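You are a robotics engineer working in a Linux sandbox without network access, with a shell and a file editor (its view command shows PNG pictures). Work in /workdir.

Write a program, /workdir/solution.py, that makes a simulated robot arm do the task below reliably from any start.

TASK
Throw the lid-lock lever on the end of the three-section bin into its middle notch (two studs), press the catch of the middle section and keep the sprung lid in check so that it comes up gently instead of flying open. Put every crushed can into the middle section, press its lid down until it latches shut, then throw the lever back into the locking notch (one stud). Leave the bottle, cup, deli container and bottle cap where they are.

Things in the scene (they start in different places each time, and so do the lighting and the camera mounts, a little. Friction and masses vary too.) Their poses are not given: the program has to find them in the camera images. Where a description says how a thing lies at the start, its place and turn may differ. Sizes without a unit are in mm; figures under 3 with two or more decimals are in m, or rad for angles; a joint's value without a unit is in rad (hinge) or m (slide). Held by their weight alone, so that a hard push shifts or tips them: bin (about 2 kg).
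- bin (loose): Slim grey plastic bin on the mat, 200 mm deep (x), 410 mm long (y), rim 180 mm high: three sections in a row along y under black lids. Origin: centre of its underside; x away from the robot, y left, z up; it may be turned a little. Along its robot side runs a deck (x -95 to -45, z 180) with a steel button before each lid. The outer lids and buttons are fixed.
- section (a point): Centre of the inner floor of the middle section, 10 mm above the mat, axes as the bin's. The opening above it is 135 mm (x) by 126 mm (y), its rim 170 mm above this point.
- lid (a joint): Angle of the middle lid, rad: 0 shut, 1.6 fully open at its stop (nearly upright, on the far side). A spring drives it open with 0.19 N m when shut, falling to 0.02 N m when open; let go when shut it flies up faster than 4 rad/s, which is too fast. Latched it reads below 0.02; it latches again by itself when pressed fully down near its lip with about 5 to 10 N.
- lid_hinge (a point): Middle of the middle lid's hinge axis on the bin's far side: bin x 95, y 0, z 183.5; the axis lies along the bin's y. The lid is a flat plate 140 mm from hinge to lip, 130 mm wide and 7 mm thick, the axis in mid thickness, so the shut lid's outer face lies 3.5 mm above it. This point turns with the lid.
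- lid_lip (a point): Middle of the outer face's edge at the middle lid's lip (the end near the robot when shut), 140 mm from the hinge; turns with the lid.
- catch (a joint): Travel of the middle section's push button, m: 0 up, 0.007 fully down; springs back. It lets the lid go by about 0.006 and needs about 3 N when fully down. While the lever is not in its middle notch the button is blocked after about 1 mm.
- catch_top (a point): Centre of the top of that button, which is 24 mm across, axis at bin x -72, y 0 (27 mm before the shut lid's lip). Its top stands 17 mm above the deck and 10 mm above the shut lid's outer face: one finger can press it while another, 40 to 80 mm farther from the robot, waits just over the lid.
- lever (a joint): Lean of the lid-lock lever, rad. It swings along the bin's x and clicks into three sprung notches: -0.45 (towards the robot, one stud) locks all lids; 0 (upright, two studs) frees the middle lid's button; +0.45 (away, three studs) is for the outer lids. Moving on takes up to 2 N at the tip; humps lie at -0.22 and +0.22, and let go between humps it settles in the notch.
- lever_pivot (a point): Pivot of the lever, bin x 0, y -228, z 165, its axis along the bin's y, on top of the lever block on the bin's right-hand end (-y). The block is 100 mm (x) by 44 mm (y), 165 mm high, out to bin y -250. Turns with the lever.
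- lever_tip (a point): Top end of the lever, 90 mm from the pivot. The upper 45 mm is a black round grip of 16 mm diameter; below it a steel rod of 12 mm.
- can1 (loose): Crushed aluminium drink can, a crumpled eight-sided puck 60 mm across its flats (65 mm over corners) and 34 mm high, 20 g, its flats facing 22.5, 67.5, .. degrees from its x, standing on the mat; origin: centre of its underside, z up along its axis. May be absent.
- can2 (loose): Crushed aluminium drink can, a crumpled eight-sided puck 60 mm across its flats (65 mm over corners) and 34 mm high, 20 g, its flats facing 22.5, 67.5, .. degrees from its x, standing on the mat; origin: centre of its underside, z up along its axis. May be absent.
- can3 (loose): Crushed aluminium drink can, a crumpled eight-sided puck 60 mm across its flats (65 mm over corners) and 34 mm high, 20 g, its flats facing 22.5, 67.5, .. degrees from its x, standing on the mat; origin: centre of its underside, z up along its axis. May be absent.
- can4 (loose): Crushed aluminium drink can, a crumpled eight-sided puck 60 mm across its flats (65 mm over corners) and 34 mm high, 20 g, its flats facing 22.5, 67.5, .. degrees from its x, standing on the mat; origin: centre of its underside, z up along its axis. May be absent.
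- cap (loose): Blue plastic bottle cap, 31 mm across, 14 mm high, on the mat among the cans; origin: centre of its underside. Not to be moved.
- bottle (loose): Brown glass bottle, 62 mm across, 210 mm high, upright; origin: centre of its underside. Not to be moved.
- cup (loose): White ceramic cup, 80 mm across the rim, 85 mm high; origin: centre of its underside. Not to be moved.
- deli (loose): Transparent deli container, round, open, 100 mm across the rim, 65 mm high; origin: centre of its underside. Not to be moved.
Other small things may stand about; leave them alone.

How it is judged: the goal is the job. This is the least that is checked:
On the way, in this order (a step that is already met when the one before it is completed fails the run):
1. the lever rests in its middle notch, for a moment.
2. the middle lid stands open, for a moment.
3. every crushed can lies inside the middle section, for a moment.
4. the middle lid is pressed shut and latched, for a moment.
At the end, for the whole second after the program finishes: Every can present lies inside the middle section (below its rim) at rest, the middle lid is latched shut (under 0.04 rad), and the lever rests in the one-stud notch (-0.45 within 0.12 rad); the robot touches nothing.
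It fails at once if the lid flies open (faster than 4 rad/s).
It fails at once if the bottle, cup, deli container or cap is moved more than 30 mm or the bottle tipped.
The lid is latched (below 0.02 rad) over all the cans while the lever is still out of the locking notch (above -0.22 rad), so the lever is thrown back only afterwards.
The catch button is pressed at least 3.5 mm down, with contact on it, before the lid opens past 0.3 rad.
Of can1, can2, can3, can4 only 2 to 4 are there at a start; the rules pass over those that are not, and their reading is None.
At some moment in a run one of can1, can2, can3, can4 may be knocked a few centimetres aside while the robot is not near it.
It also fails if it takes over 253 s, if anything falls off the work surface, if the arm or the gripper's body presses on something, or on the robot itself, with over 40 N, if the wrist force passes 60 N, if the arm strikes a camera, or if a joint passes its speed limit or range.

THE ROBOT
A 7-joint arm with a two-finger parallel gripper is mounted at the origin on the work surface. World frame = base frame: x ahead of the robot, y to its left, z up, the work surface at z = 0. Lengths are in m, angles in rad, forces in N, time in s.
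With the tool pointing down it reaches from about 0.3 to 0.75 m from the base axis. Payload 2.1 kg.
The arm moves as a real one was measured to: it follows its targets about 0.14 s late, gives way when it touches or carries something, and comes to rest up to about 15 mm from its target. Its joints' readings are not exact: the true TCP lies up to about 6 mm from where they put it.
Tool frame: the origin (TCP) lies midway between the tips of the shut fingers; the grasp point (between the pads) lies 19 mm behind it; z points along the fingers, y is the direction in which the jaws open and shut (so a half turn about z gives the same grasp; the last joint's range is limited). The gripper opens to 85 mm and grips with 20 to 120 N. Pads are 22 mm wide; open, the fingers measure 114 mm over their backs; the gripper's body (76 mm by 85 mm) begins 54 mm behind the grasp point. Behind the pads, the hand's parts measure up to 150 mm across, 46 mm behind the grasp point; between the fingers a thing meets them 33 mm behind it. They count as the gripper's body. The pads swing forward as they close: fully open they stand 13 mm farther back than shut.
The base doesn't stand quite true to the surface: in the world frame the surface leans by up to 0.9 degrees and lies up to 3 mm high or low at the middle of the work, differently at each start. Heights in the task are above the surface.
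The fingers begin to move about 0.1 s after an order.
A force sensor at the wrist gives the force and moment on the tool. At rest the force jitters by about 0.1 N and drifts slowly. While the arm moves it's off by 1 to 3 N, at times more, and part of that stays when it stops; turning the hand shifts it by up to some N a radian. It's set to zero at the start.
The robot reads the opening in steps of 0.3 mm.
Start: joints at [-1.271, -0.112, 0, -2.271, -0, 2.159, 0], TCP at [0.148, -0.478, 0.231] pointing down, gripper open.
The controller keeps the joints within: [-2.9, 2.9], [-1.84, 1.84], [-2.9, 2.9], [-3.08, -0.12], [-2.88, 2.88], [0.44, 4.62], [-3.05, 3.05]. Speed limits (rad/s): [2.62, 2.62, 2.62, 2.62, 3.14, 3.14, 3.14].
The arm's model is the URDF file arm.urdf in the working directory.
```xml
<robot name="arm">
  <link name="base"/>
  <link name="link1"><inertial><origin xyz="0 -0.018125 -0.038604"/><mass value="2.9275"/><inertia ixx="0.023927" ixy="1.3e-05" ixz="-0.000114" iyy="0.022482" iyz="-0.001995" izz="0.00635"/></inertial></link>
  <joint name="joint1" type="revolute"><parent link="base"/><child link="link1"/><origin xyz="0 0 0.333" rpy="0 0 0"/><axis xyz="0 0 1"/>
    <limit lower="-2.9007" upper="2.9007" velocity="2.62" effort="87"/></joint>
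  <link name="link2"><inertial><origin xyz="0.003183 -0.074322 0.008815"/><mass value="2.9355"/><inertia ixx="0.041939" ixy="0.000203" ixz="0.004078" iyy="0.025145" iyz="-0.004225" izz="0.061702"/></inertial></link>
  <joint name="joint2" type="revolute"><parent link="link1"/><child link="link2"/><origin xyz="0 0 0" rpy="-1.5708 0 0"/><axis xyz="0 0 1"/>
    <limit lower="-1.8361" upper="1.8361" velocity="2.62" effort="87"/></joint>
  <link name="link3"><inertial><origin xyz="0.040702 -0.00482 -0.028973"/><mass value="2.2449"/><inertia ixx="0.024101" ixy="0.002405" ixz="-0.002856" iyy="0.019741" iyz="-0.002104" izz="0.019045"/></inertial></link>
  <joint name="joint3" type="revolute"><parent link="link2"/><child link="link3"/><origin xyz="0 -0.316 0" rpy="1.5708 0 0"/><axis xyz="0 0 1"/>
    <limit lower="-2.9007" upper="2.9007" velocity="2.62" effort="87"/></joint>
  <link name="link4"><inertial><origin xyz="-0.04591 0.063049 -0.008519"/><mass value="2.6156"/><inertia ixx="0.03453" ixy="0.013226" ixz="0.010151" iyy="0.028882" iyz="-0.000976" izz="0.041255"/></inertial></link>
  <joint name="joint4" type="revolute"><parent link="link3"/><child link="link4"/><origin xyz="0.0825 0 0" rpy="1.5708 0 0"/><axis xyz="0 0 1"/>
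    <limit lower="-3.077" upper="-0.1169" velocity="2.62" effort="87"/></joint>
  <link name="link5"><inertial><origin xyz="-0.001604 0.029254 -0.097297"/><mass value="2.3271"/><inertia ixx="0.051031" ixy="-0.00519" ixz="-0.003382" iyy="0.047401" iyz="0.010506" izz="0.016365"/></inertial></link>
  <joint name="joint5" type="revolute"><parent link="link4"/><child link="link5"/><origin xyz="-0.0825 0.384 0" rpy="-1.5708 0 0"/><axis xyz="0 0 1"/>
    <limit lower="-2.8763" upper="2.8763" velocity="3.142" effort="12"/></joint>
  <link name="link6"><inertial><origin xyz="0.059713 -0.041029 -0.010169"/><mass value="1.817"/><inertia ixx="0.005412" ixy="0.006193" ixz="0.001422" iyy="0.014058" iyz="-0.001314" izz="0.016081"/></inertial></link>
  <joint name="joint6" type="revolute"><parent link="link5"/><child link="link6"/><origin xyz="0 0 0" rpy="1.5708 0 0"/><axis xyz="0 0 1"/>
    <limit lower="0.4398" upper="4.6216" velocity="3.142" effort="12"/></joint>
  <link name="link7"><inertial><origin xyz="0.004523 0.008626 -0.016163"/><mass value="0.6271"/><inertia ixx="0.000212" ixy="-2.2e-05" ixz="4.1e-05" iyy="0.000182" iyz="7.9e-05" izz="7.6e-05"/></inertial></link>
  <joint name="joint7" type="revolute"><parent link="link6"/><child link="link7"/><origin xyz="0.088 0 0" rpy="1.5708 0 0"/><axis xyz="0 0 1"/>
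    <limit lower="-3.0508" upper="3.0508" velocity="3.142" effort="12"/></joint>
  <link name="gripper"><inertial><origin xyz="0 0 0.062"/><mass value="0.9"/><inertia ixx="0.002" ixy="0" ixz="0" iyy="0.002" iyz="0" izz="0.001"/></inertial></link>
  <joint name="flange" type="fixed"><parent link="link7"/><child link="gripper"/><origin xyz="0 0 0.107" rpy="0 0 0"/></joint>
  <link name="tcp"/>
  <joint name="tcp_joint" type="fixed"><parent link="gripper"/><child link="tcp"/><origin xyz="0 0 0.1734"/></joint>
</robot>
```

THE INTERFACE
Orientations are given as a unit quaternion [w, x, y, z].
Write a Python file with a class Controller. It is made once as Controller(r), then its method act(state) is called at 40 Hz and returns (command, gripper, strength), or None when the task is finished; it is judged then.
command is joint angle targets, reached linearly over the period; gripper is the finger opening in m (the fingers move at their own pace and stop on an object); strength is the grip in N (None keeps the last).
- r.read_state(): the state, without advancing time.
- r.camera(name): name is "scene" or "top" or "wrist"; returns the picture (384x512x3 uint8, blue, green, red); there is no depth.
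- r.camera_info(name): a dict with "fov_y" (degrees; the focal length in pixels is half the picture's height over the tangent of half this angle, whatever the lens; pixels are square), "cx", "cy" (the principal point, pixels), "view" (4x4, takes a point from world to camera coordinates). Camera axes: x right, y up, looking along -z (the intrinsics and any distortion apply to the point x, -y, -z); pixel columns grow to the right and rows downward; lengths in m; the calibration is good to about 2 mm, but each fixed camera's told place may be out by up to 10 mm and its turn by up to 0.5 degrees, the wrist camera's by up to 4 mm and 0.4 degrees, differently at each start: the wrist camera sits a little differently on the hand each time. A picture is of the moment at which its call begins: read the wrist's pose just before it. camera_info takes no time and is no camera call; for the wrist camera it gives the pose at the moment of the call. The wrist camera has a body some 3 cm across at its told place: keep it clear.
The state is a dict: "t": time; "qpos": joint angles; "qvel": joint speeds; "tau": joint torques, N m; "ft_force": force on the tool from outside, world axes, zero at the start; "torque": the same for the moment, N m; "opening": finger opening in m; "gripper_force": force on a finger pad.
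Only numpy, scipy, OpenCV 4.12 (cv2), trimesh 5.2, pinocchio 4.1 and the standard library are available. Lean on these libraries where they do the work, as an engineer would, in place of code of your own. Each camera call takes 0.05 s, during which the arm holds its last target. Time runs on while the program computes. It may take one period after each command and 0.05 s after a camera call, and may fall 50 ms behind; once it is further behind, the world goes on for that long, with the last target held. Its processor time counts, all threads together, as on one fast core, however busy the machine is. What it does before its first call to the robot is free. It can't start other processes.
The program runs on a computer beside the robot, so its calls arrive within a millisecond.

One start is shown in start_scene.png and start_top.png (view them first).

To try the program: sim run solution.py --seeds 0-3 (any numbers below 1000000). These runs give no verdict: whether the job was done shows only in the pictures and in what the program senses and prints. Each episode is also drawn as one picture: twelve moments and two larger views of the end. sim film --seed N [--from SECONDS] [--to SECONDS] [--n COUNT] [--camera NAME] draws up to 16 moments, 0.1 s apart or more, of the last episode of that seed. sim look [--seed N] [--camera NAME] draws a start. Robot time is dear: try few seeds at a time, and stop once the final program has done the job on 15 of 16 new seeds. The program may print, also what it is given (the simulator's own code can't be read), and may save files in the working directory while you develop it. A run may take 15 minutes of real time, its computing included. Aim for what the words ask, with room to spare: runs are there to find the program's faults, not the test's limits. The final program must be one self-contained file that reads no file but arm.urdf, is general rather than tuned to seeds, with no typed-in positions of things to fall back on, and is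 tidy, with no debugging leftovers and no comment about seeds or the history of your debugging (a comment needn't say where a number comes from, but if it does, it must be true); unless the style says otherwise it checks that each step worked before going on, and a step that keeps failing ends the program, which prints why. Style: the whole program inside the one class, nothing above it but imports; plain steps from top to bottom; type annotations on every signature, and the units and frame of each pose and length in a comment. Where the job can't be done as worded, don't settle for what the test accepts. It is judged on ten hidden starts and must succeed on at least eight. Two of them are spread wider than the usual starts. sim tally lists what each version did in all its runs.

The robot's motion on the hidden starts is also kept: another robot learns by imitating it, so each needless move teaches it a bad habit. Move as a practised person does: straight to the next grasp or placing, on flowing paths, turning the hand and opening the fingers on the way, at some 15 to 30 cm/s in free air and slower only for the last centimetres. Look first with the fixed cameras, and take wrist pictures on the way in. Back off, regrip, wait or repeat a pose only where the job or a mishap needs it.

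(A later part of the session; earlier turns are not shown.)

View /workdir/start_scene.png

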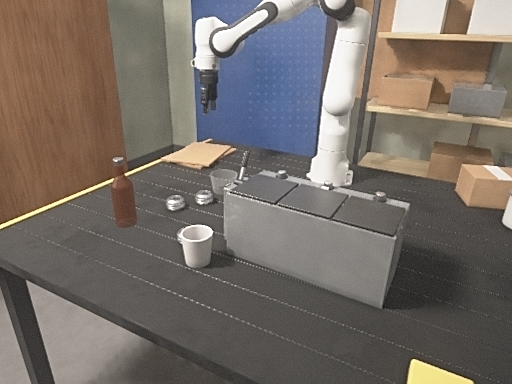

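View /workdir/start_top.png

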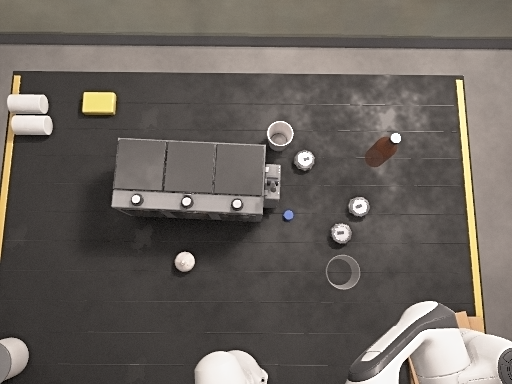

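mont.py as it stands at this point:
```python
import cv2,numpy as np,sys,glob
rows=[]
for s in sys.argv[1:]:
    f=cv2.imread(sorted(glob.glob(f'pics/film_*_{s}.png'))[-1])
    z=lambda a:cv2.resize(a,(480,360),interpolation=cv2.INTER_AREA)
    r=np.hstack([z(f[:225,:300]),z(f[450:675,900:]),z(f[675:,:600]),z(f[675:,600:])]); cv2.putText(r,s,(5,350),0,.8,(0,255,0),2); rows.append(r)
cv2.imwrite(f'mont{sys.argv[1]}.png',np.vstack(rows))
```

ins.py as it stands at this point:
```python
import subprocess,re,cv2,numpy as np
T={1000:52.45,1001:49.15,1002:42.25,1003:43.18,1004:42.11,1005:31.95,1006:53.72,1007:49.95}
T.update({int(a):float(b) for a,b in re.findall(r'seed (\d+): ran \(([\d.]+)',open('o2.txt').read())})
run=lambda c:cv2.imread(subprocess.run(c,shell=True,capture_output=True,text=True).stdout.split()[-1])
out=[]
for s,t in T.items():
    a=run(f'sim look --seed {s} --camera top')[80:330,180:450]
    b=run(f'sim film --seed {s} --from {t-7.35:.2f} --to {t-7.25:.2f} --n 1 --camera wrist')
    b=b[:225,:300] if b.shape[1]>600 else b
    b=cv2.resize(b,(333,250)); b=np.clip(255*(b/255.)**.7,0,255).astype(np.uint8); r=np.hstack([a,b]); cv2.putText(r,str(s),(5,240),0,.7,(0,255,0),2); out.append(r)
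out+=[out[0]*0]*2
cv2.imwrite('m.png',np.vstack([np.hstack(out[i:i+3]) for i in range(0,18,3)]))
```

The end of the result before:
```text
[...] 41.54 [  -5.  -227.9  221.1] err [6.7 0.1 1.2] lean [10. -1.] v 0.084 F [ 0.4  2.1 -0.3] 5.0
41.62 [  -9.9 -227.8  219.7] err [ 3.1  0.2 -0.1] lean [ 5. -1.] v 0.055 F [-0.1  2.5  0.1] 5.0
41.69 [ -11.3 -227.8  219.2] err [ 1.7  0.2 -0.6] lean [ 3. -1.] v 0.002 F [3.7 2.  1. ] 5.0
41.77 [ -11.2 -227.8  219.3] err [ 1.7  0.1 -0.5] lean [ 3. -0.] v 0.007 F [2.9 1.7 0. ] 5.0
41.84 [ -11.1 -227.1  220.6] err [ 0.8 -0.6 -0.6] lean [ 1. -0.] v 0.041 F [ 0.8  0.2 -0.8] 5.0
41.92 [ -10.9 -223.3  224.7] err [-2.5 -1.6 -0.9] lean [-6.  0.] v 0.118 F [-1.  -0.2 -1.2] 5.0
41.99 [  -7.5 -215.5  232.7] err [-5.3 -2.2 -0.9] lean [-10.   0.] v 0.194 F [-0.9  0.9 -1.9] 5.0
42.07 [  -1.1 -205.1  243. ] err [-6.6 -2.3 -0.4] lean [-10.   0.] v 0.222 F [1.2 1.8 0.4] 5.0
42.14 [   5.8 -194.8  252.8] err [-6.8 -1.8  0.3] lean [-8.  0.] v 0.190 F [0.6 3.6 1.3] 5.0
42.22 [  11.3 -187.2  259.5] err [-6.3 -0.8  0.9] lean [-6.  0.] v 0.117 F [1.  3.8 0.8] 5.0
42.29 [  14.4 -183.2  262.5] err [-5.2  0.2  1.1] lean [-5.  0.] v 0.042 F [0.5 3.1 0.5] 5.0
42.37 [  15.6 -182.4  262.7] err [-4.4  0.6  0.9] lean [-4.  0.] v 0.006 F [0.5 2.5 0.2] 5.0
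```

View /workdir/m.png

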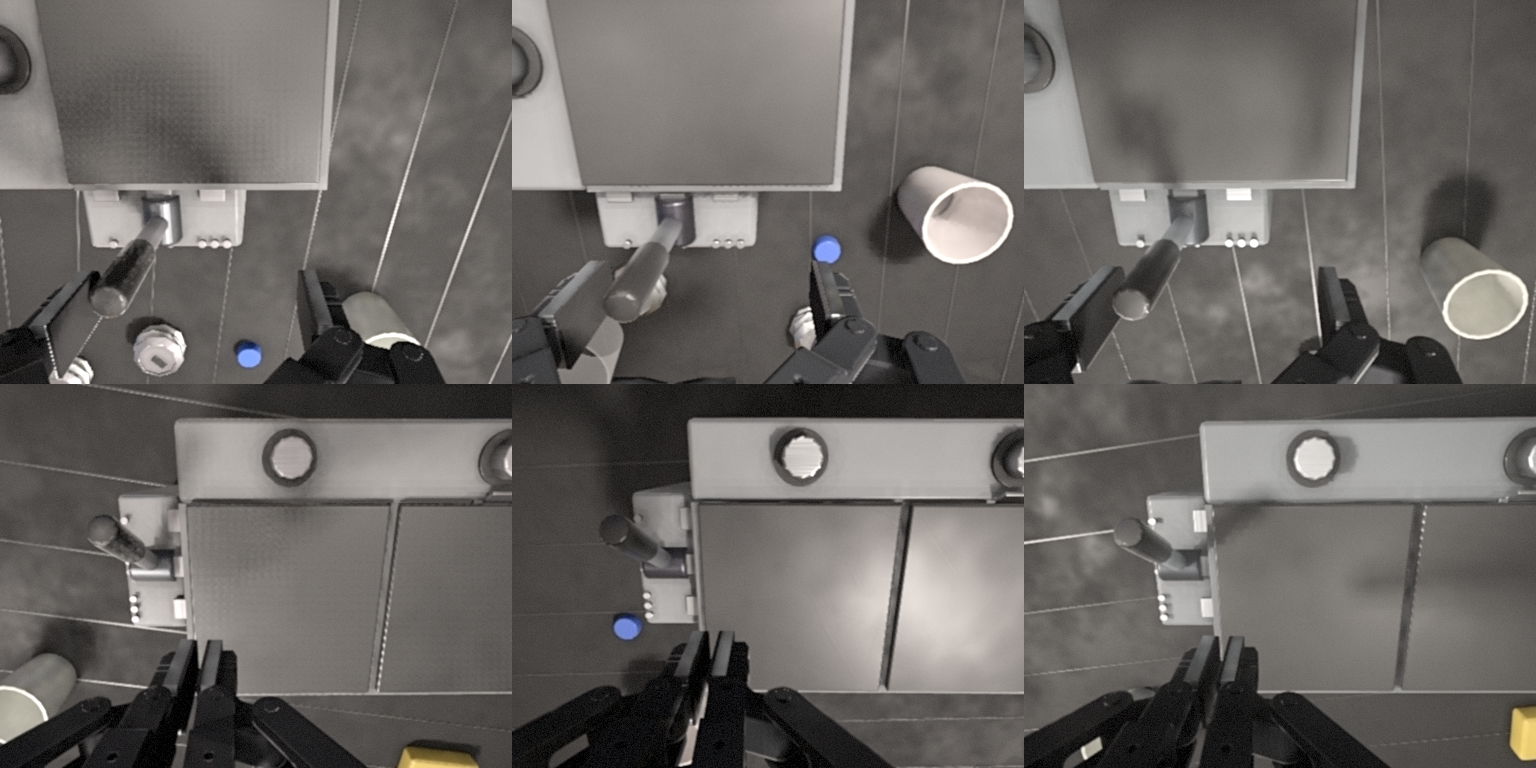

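```bash
cd /workdir; sim run solution.py --seeds 2000-2015 | tee o2.txt | grep -v drawn; for a in 2000 2004 2008 2012; do python3 mont.py $a $((a+1)) $((a+2)) $((a+3)); done
python3 - <<'E'
s=open('ins.py').read()
s=s.replace(s[s.index('T={1000'):s.index('T.update')],'T={}\n').replace("b=b[:225,:300] if b.shape[1]>600 else b","b=b[:b.shape[0]*5//8,b.shape[1]//4:b.shape[1]*3//4]").replace('7.35','7.6').replace('7.25','7.5')
exec(s)
E
```

View /workdir/mont2000.png

View /workdir/mont2004.png

View /workdir/mont2008.png

View /workdir/mont2012.png

View /workdir/m.png

```text
seed 2000: ran (54.41 s, 0.61 s of it while the program computed)
  peaks (forces smoothed over 0.04 s; joint_speed as a share of its limit): {'wrist_N': 15.28, 'joint_speed': 0.44}
seed 2001: ran (35.27 s, 0.62 s of it while the program computed)
  peaks (forces smoothed over 0.04 s; joint_speed as a share of its limit): {'wrist_N': 15.21, 'joint_speed': 0.47}
seed 2002: ran (34.13 s, 0.65 s of it while the program computed)
  peaks (forces smoothed over 0.04 s; joint_speed as a share of its limit): {'wrist_N': 14.58, 'joint_speed': 0.49}
seed 2003: ran (41.08 s, 0.61 s of it while the program computed)
  peaks (forces smoothed over 0.04 s; joint_speed as a share of its limit): {'wrist_N': 15.96, 'joint_speed': 0.48}
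seed 2004: ran (33.35 s, 0.25 s of it while the program computed)
  peaks (forces smoothed over 0.04 s; joint_speed as a share of its limit): {'wrist_N': 14.62, 'joint_speed': 0.42}
seed 2005: ran (41.94 s, 0.22 s of it while the program computed)
  peaks (forces smoothed over 0.04 s; joint_speed as a share of its limit): {'wrist_N': 15.72, 'joint_speed': 0.41}
seed 2006: ran (41.78 s, 0.61 s of it while the program computed)
  peaks (forces smoothed over 0.04 s; joint_speed as a share of its limit): {'wrist_N': 14.66, 'joint_speed': 0.39}
seed 2007: ran (39.9 s, 0.28 s of it while the program computed)
  peaks (forces smoothed over 0.04 s; joint_speed as a share of its limit): {'wrist_N': 16.28, 'joint_speed': 0.4}
seed 2008: ran (48.36 s, 0.33 s of it while the program computed)
  peaks (forces smoothed over 0.04 s; joint_speed as a share of its limit): {'wrist_N': 15.21, 'joint_speed': 0.4}
seed 2009: ran (42.23 s, 0.36 s of it while the program computed)
  peaks (forces smoothed over 0.04 s; joint_speed as a share of its limit): {'wrist_N': 14.61, 'joint_speed': 0.38}
seed 2010: ran (42.88 s, 0.35 s of it while the program computed)
  peaks (forces smoothed over 0.04 s; joint_speed as a share of its limit): {'wrist_N': 15.64, 'joint_speed': 0.56}
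seed 2011: ran (49.73 s, 0.28 s of it while the program computed)
  peaks (forces smoothed over 0.04 s; joint_speed as a share of its limit): {'wrist_N': 14.43, 'joint_speed': 0.5}
seed 2012: stopped at 28.56 s: the force at the wrist passed 60 N (28.56 s, 0.31 s of it while the program computed)
  peaks (forces smoothed over 0.04 s; joint_speed as a share of its limit): {'wrist_N': 89.08, 'joint_speed': 1.06}
seed 2013: ran (35.22 s, 0.27 s of it while the program computed)
  peaks (forces smoothed over 0.04 s; joint_speed as a share of its limit): {'wrist_N': 13.81, 'joint_speed': 0.42}
seed 2014: ran (40.74 s, 0.29 s of it while the program computed)
  peaks (forces smoothed over 0.04 s; joint_speed as a share of its limit): {'wrist_N': 15.49, 'joint_speed': 0.38}
seed 2015: ran (53.99 s, 0.29 s of it while the program computed)
  peaks (forces smoothed over 0.04 s; joint_speed as a share of its limit): {'wrist_N': 14.74, 'joint_speed': 0.42}
16 run
Traceback (most recent call last):
  File "<stdin>", line 3, in <module>
  File "<string>", line 12, in <module>
ValueError: all the input array dimensions except for the concatenation axis must match exactly, but along dimension 1, the array at index 0 has size 1809 and the array at index 5 has size 1206
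```

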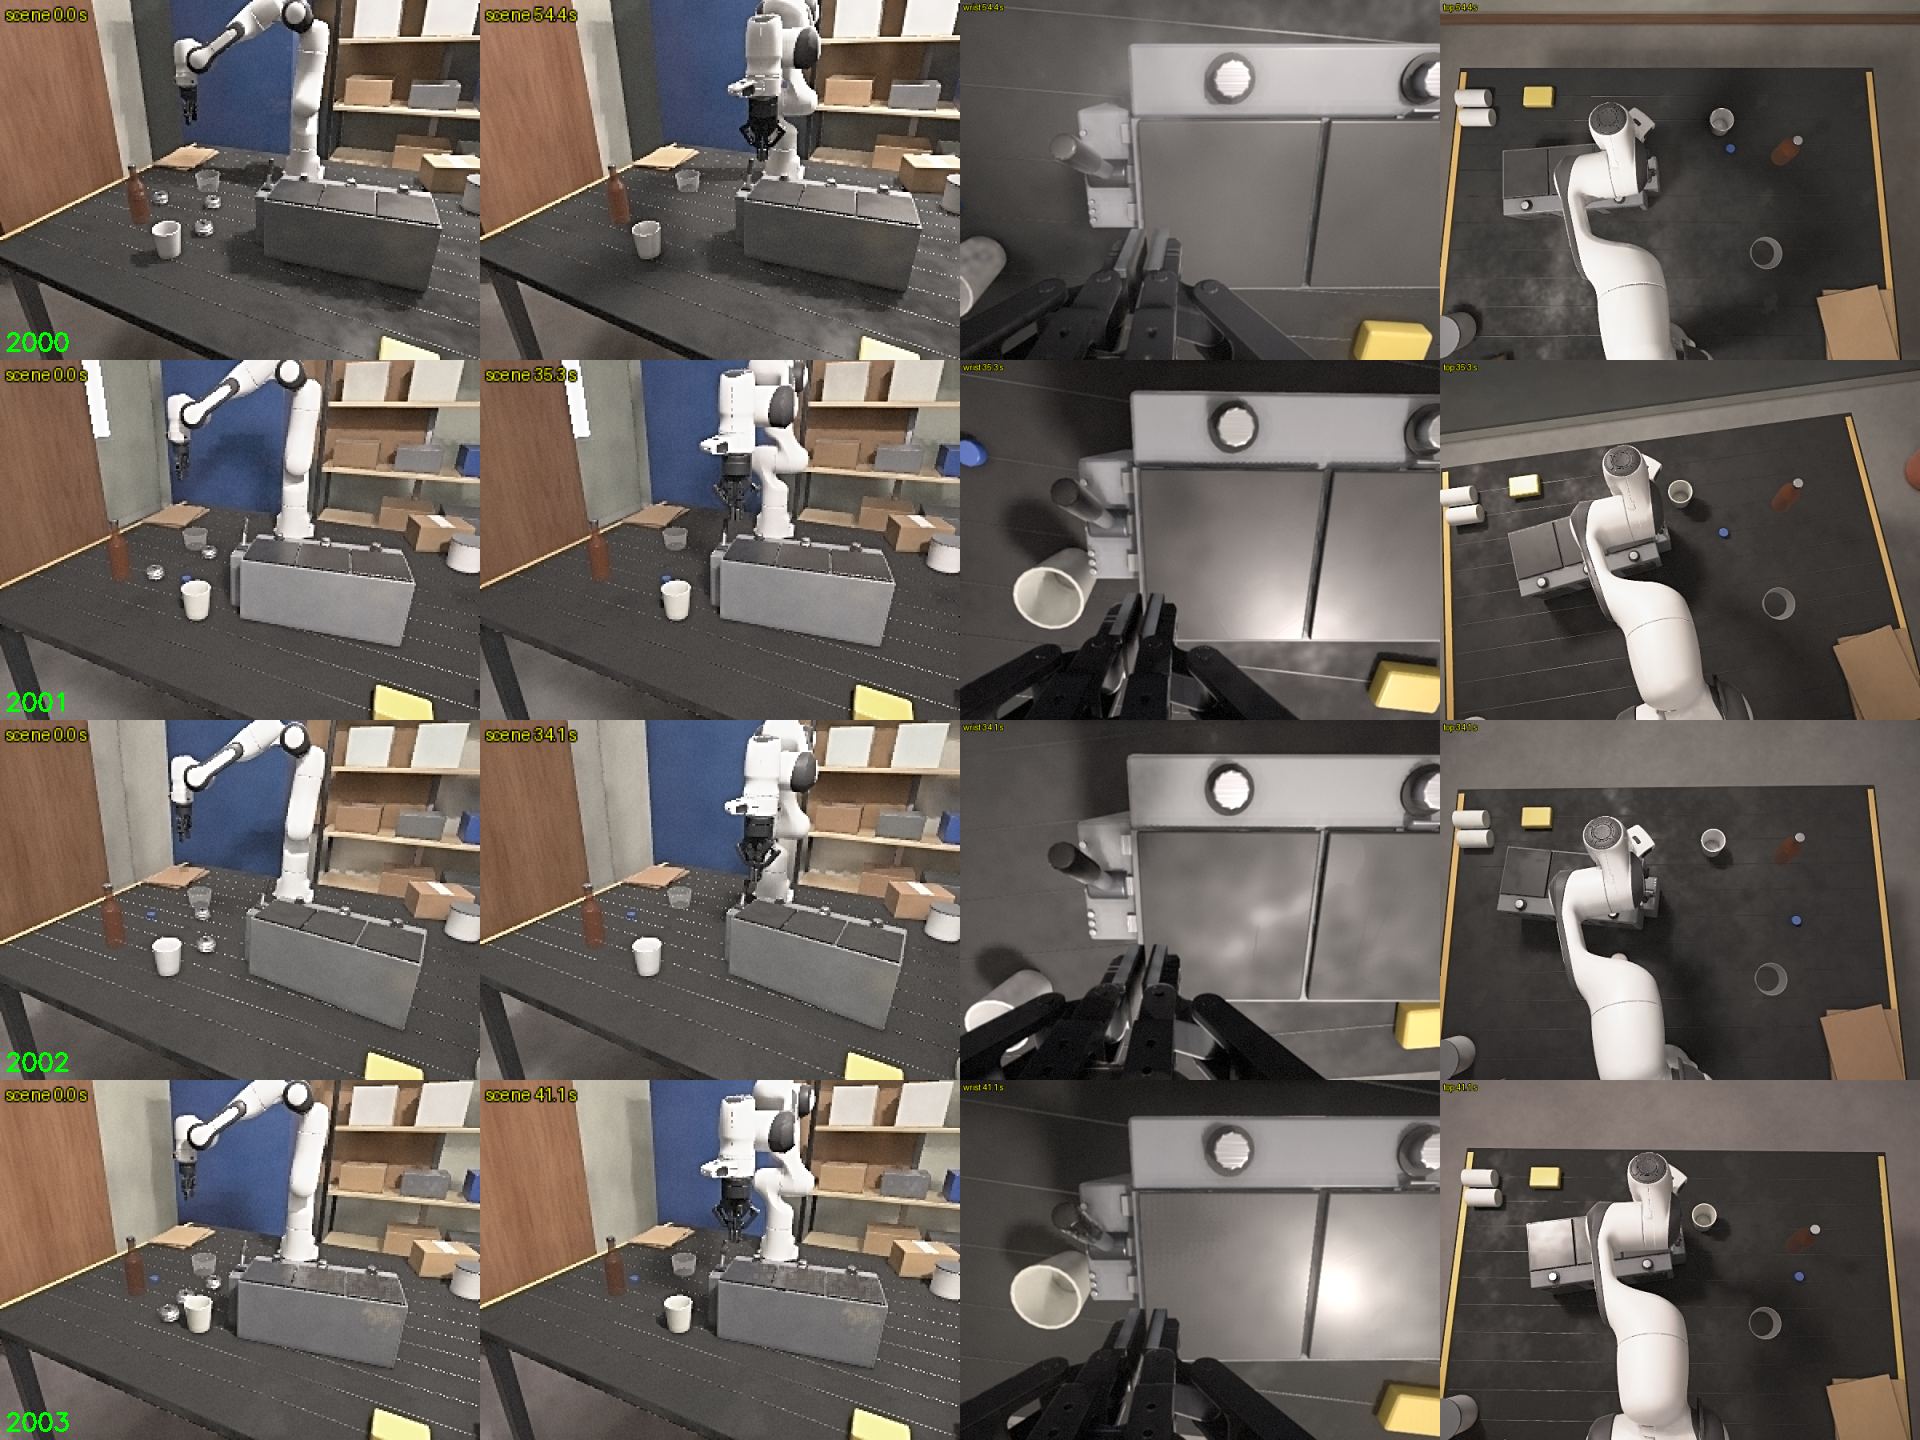

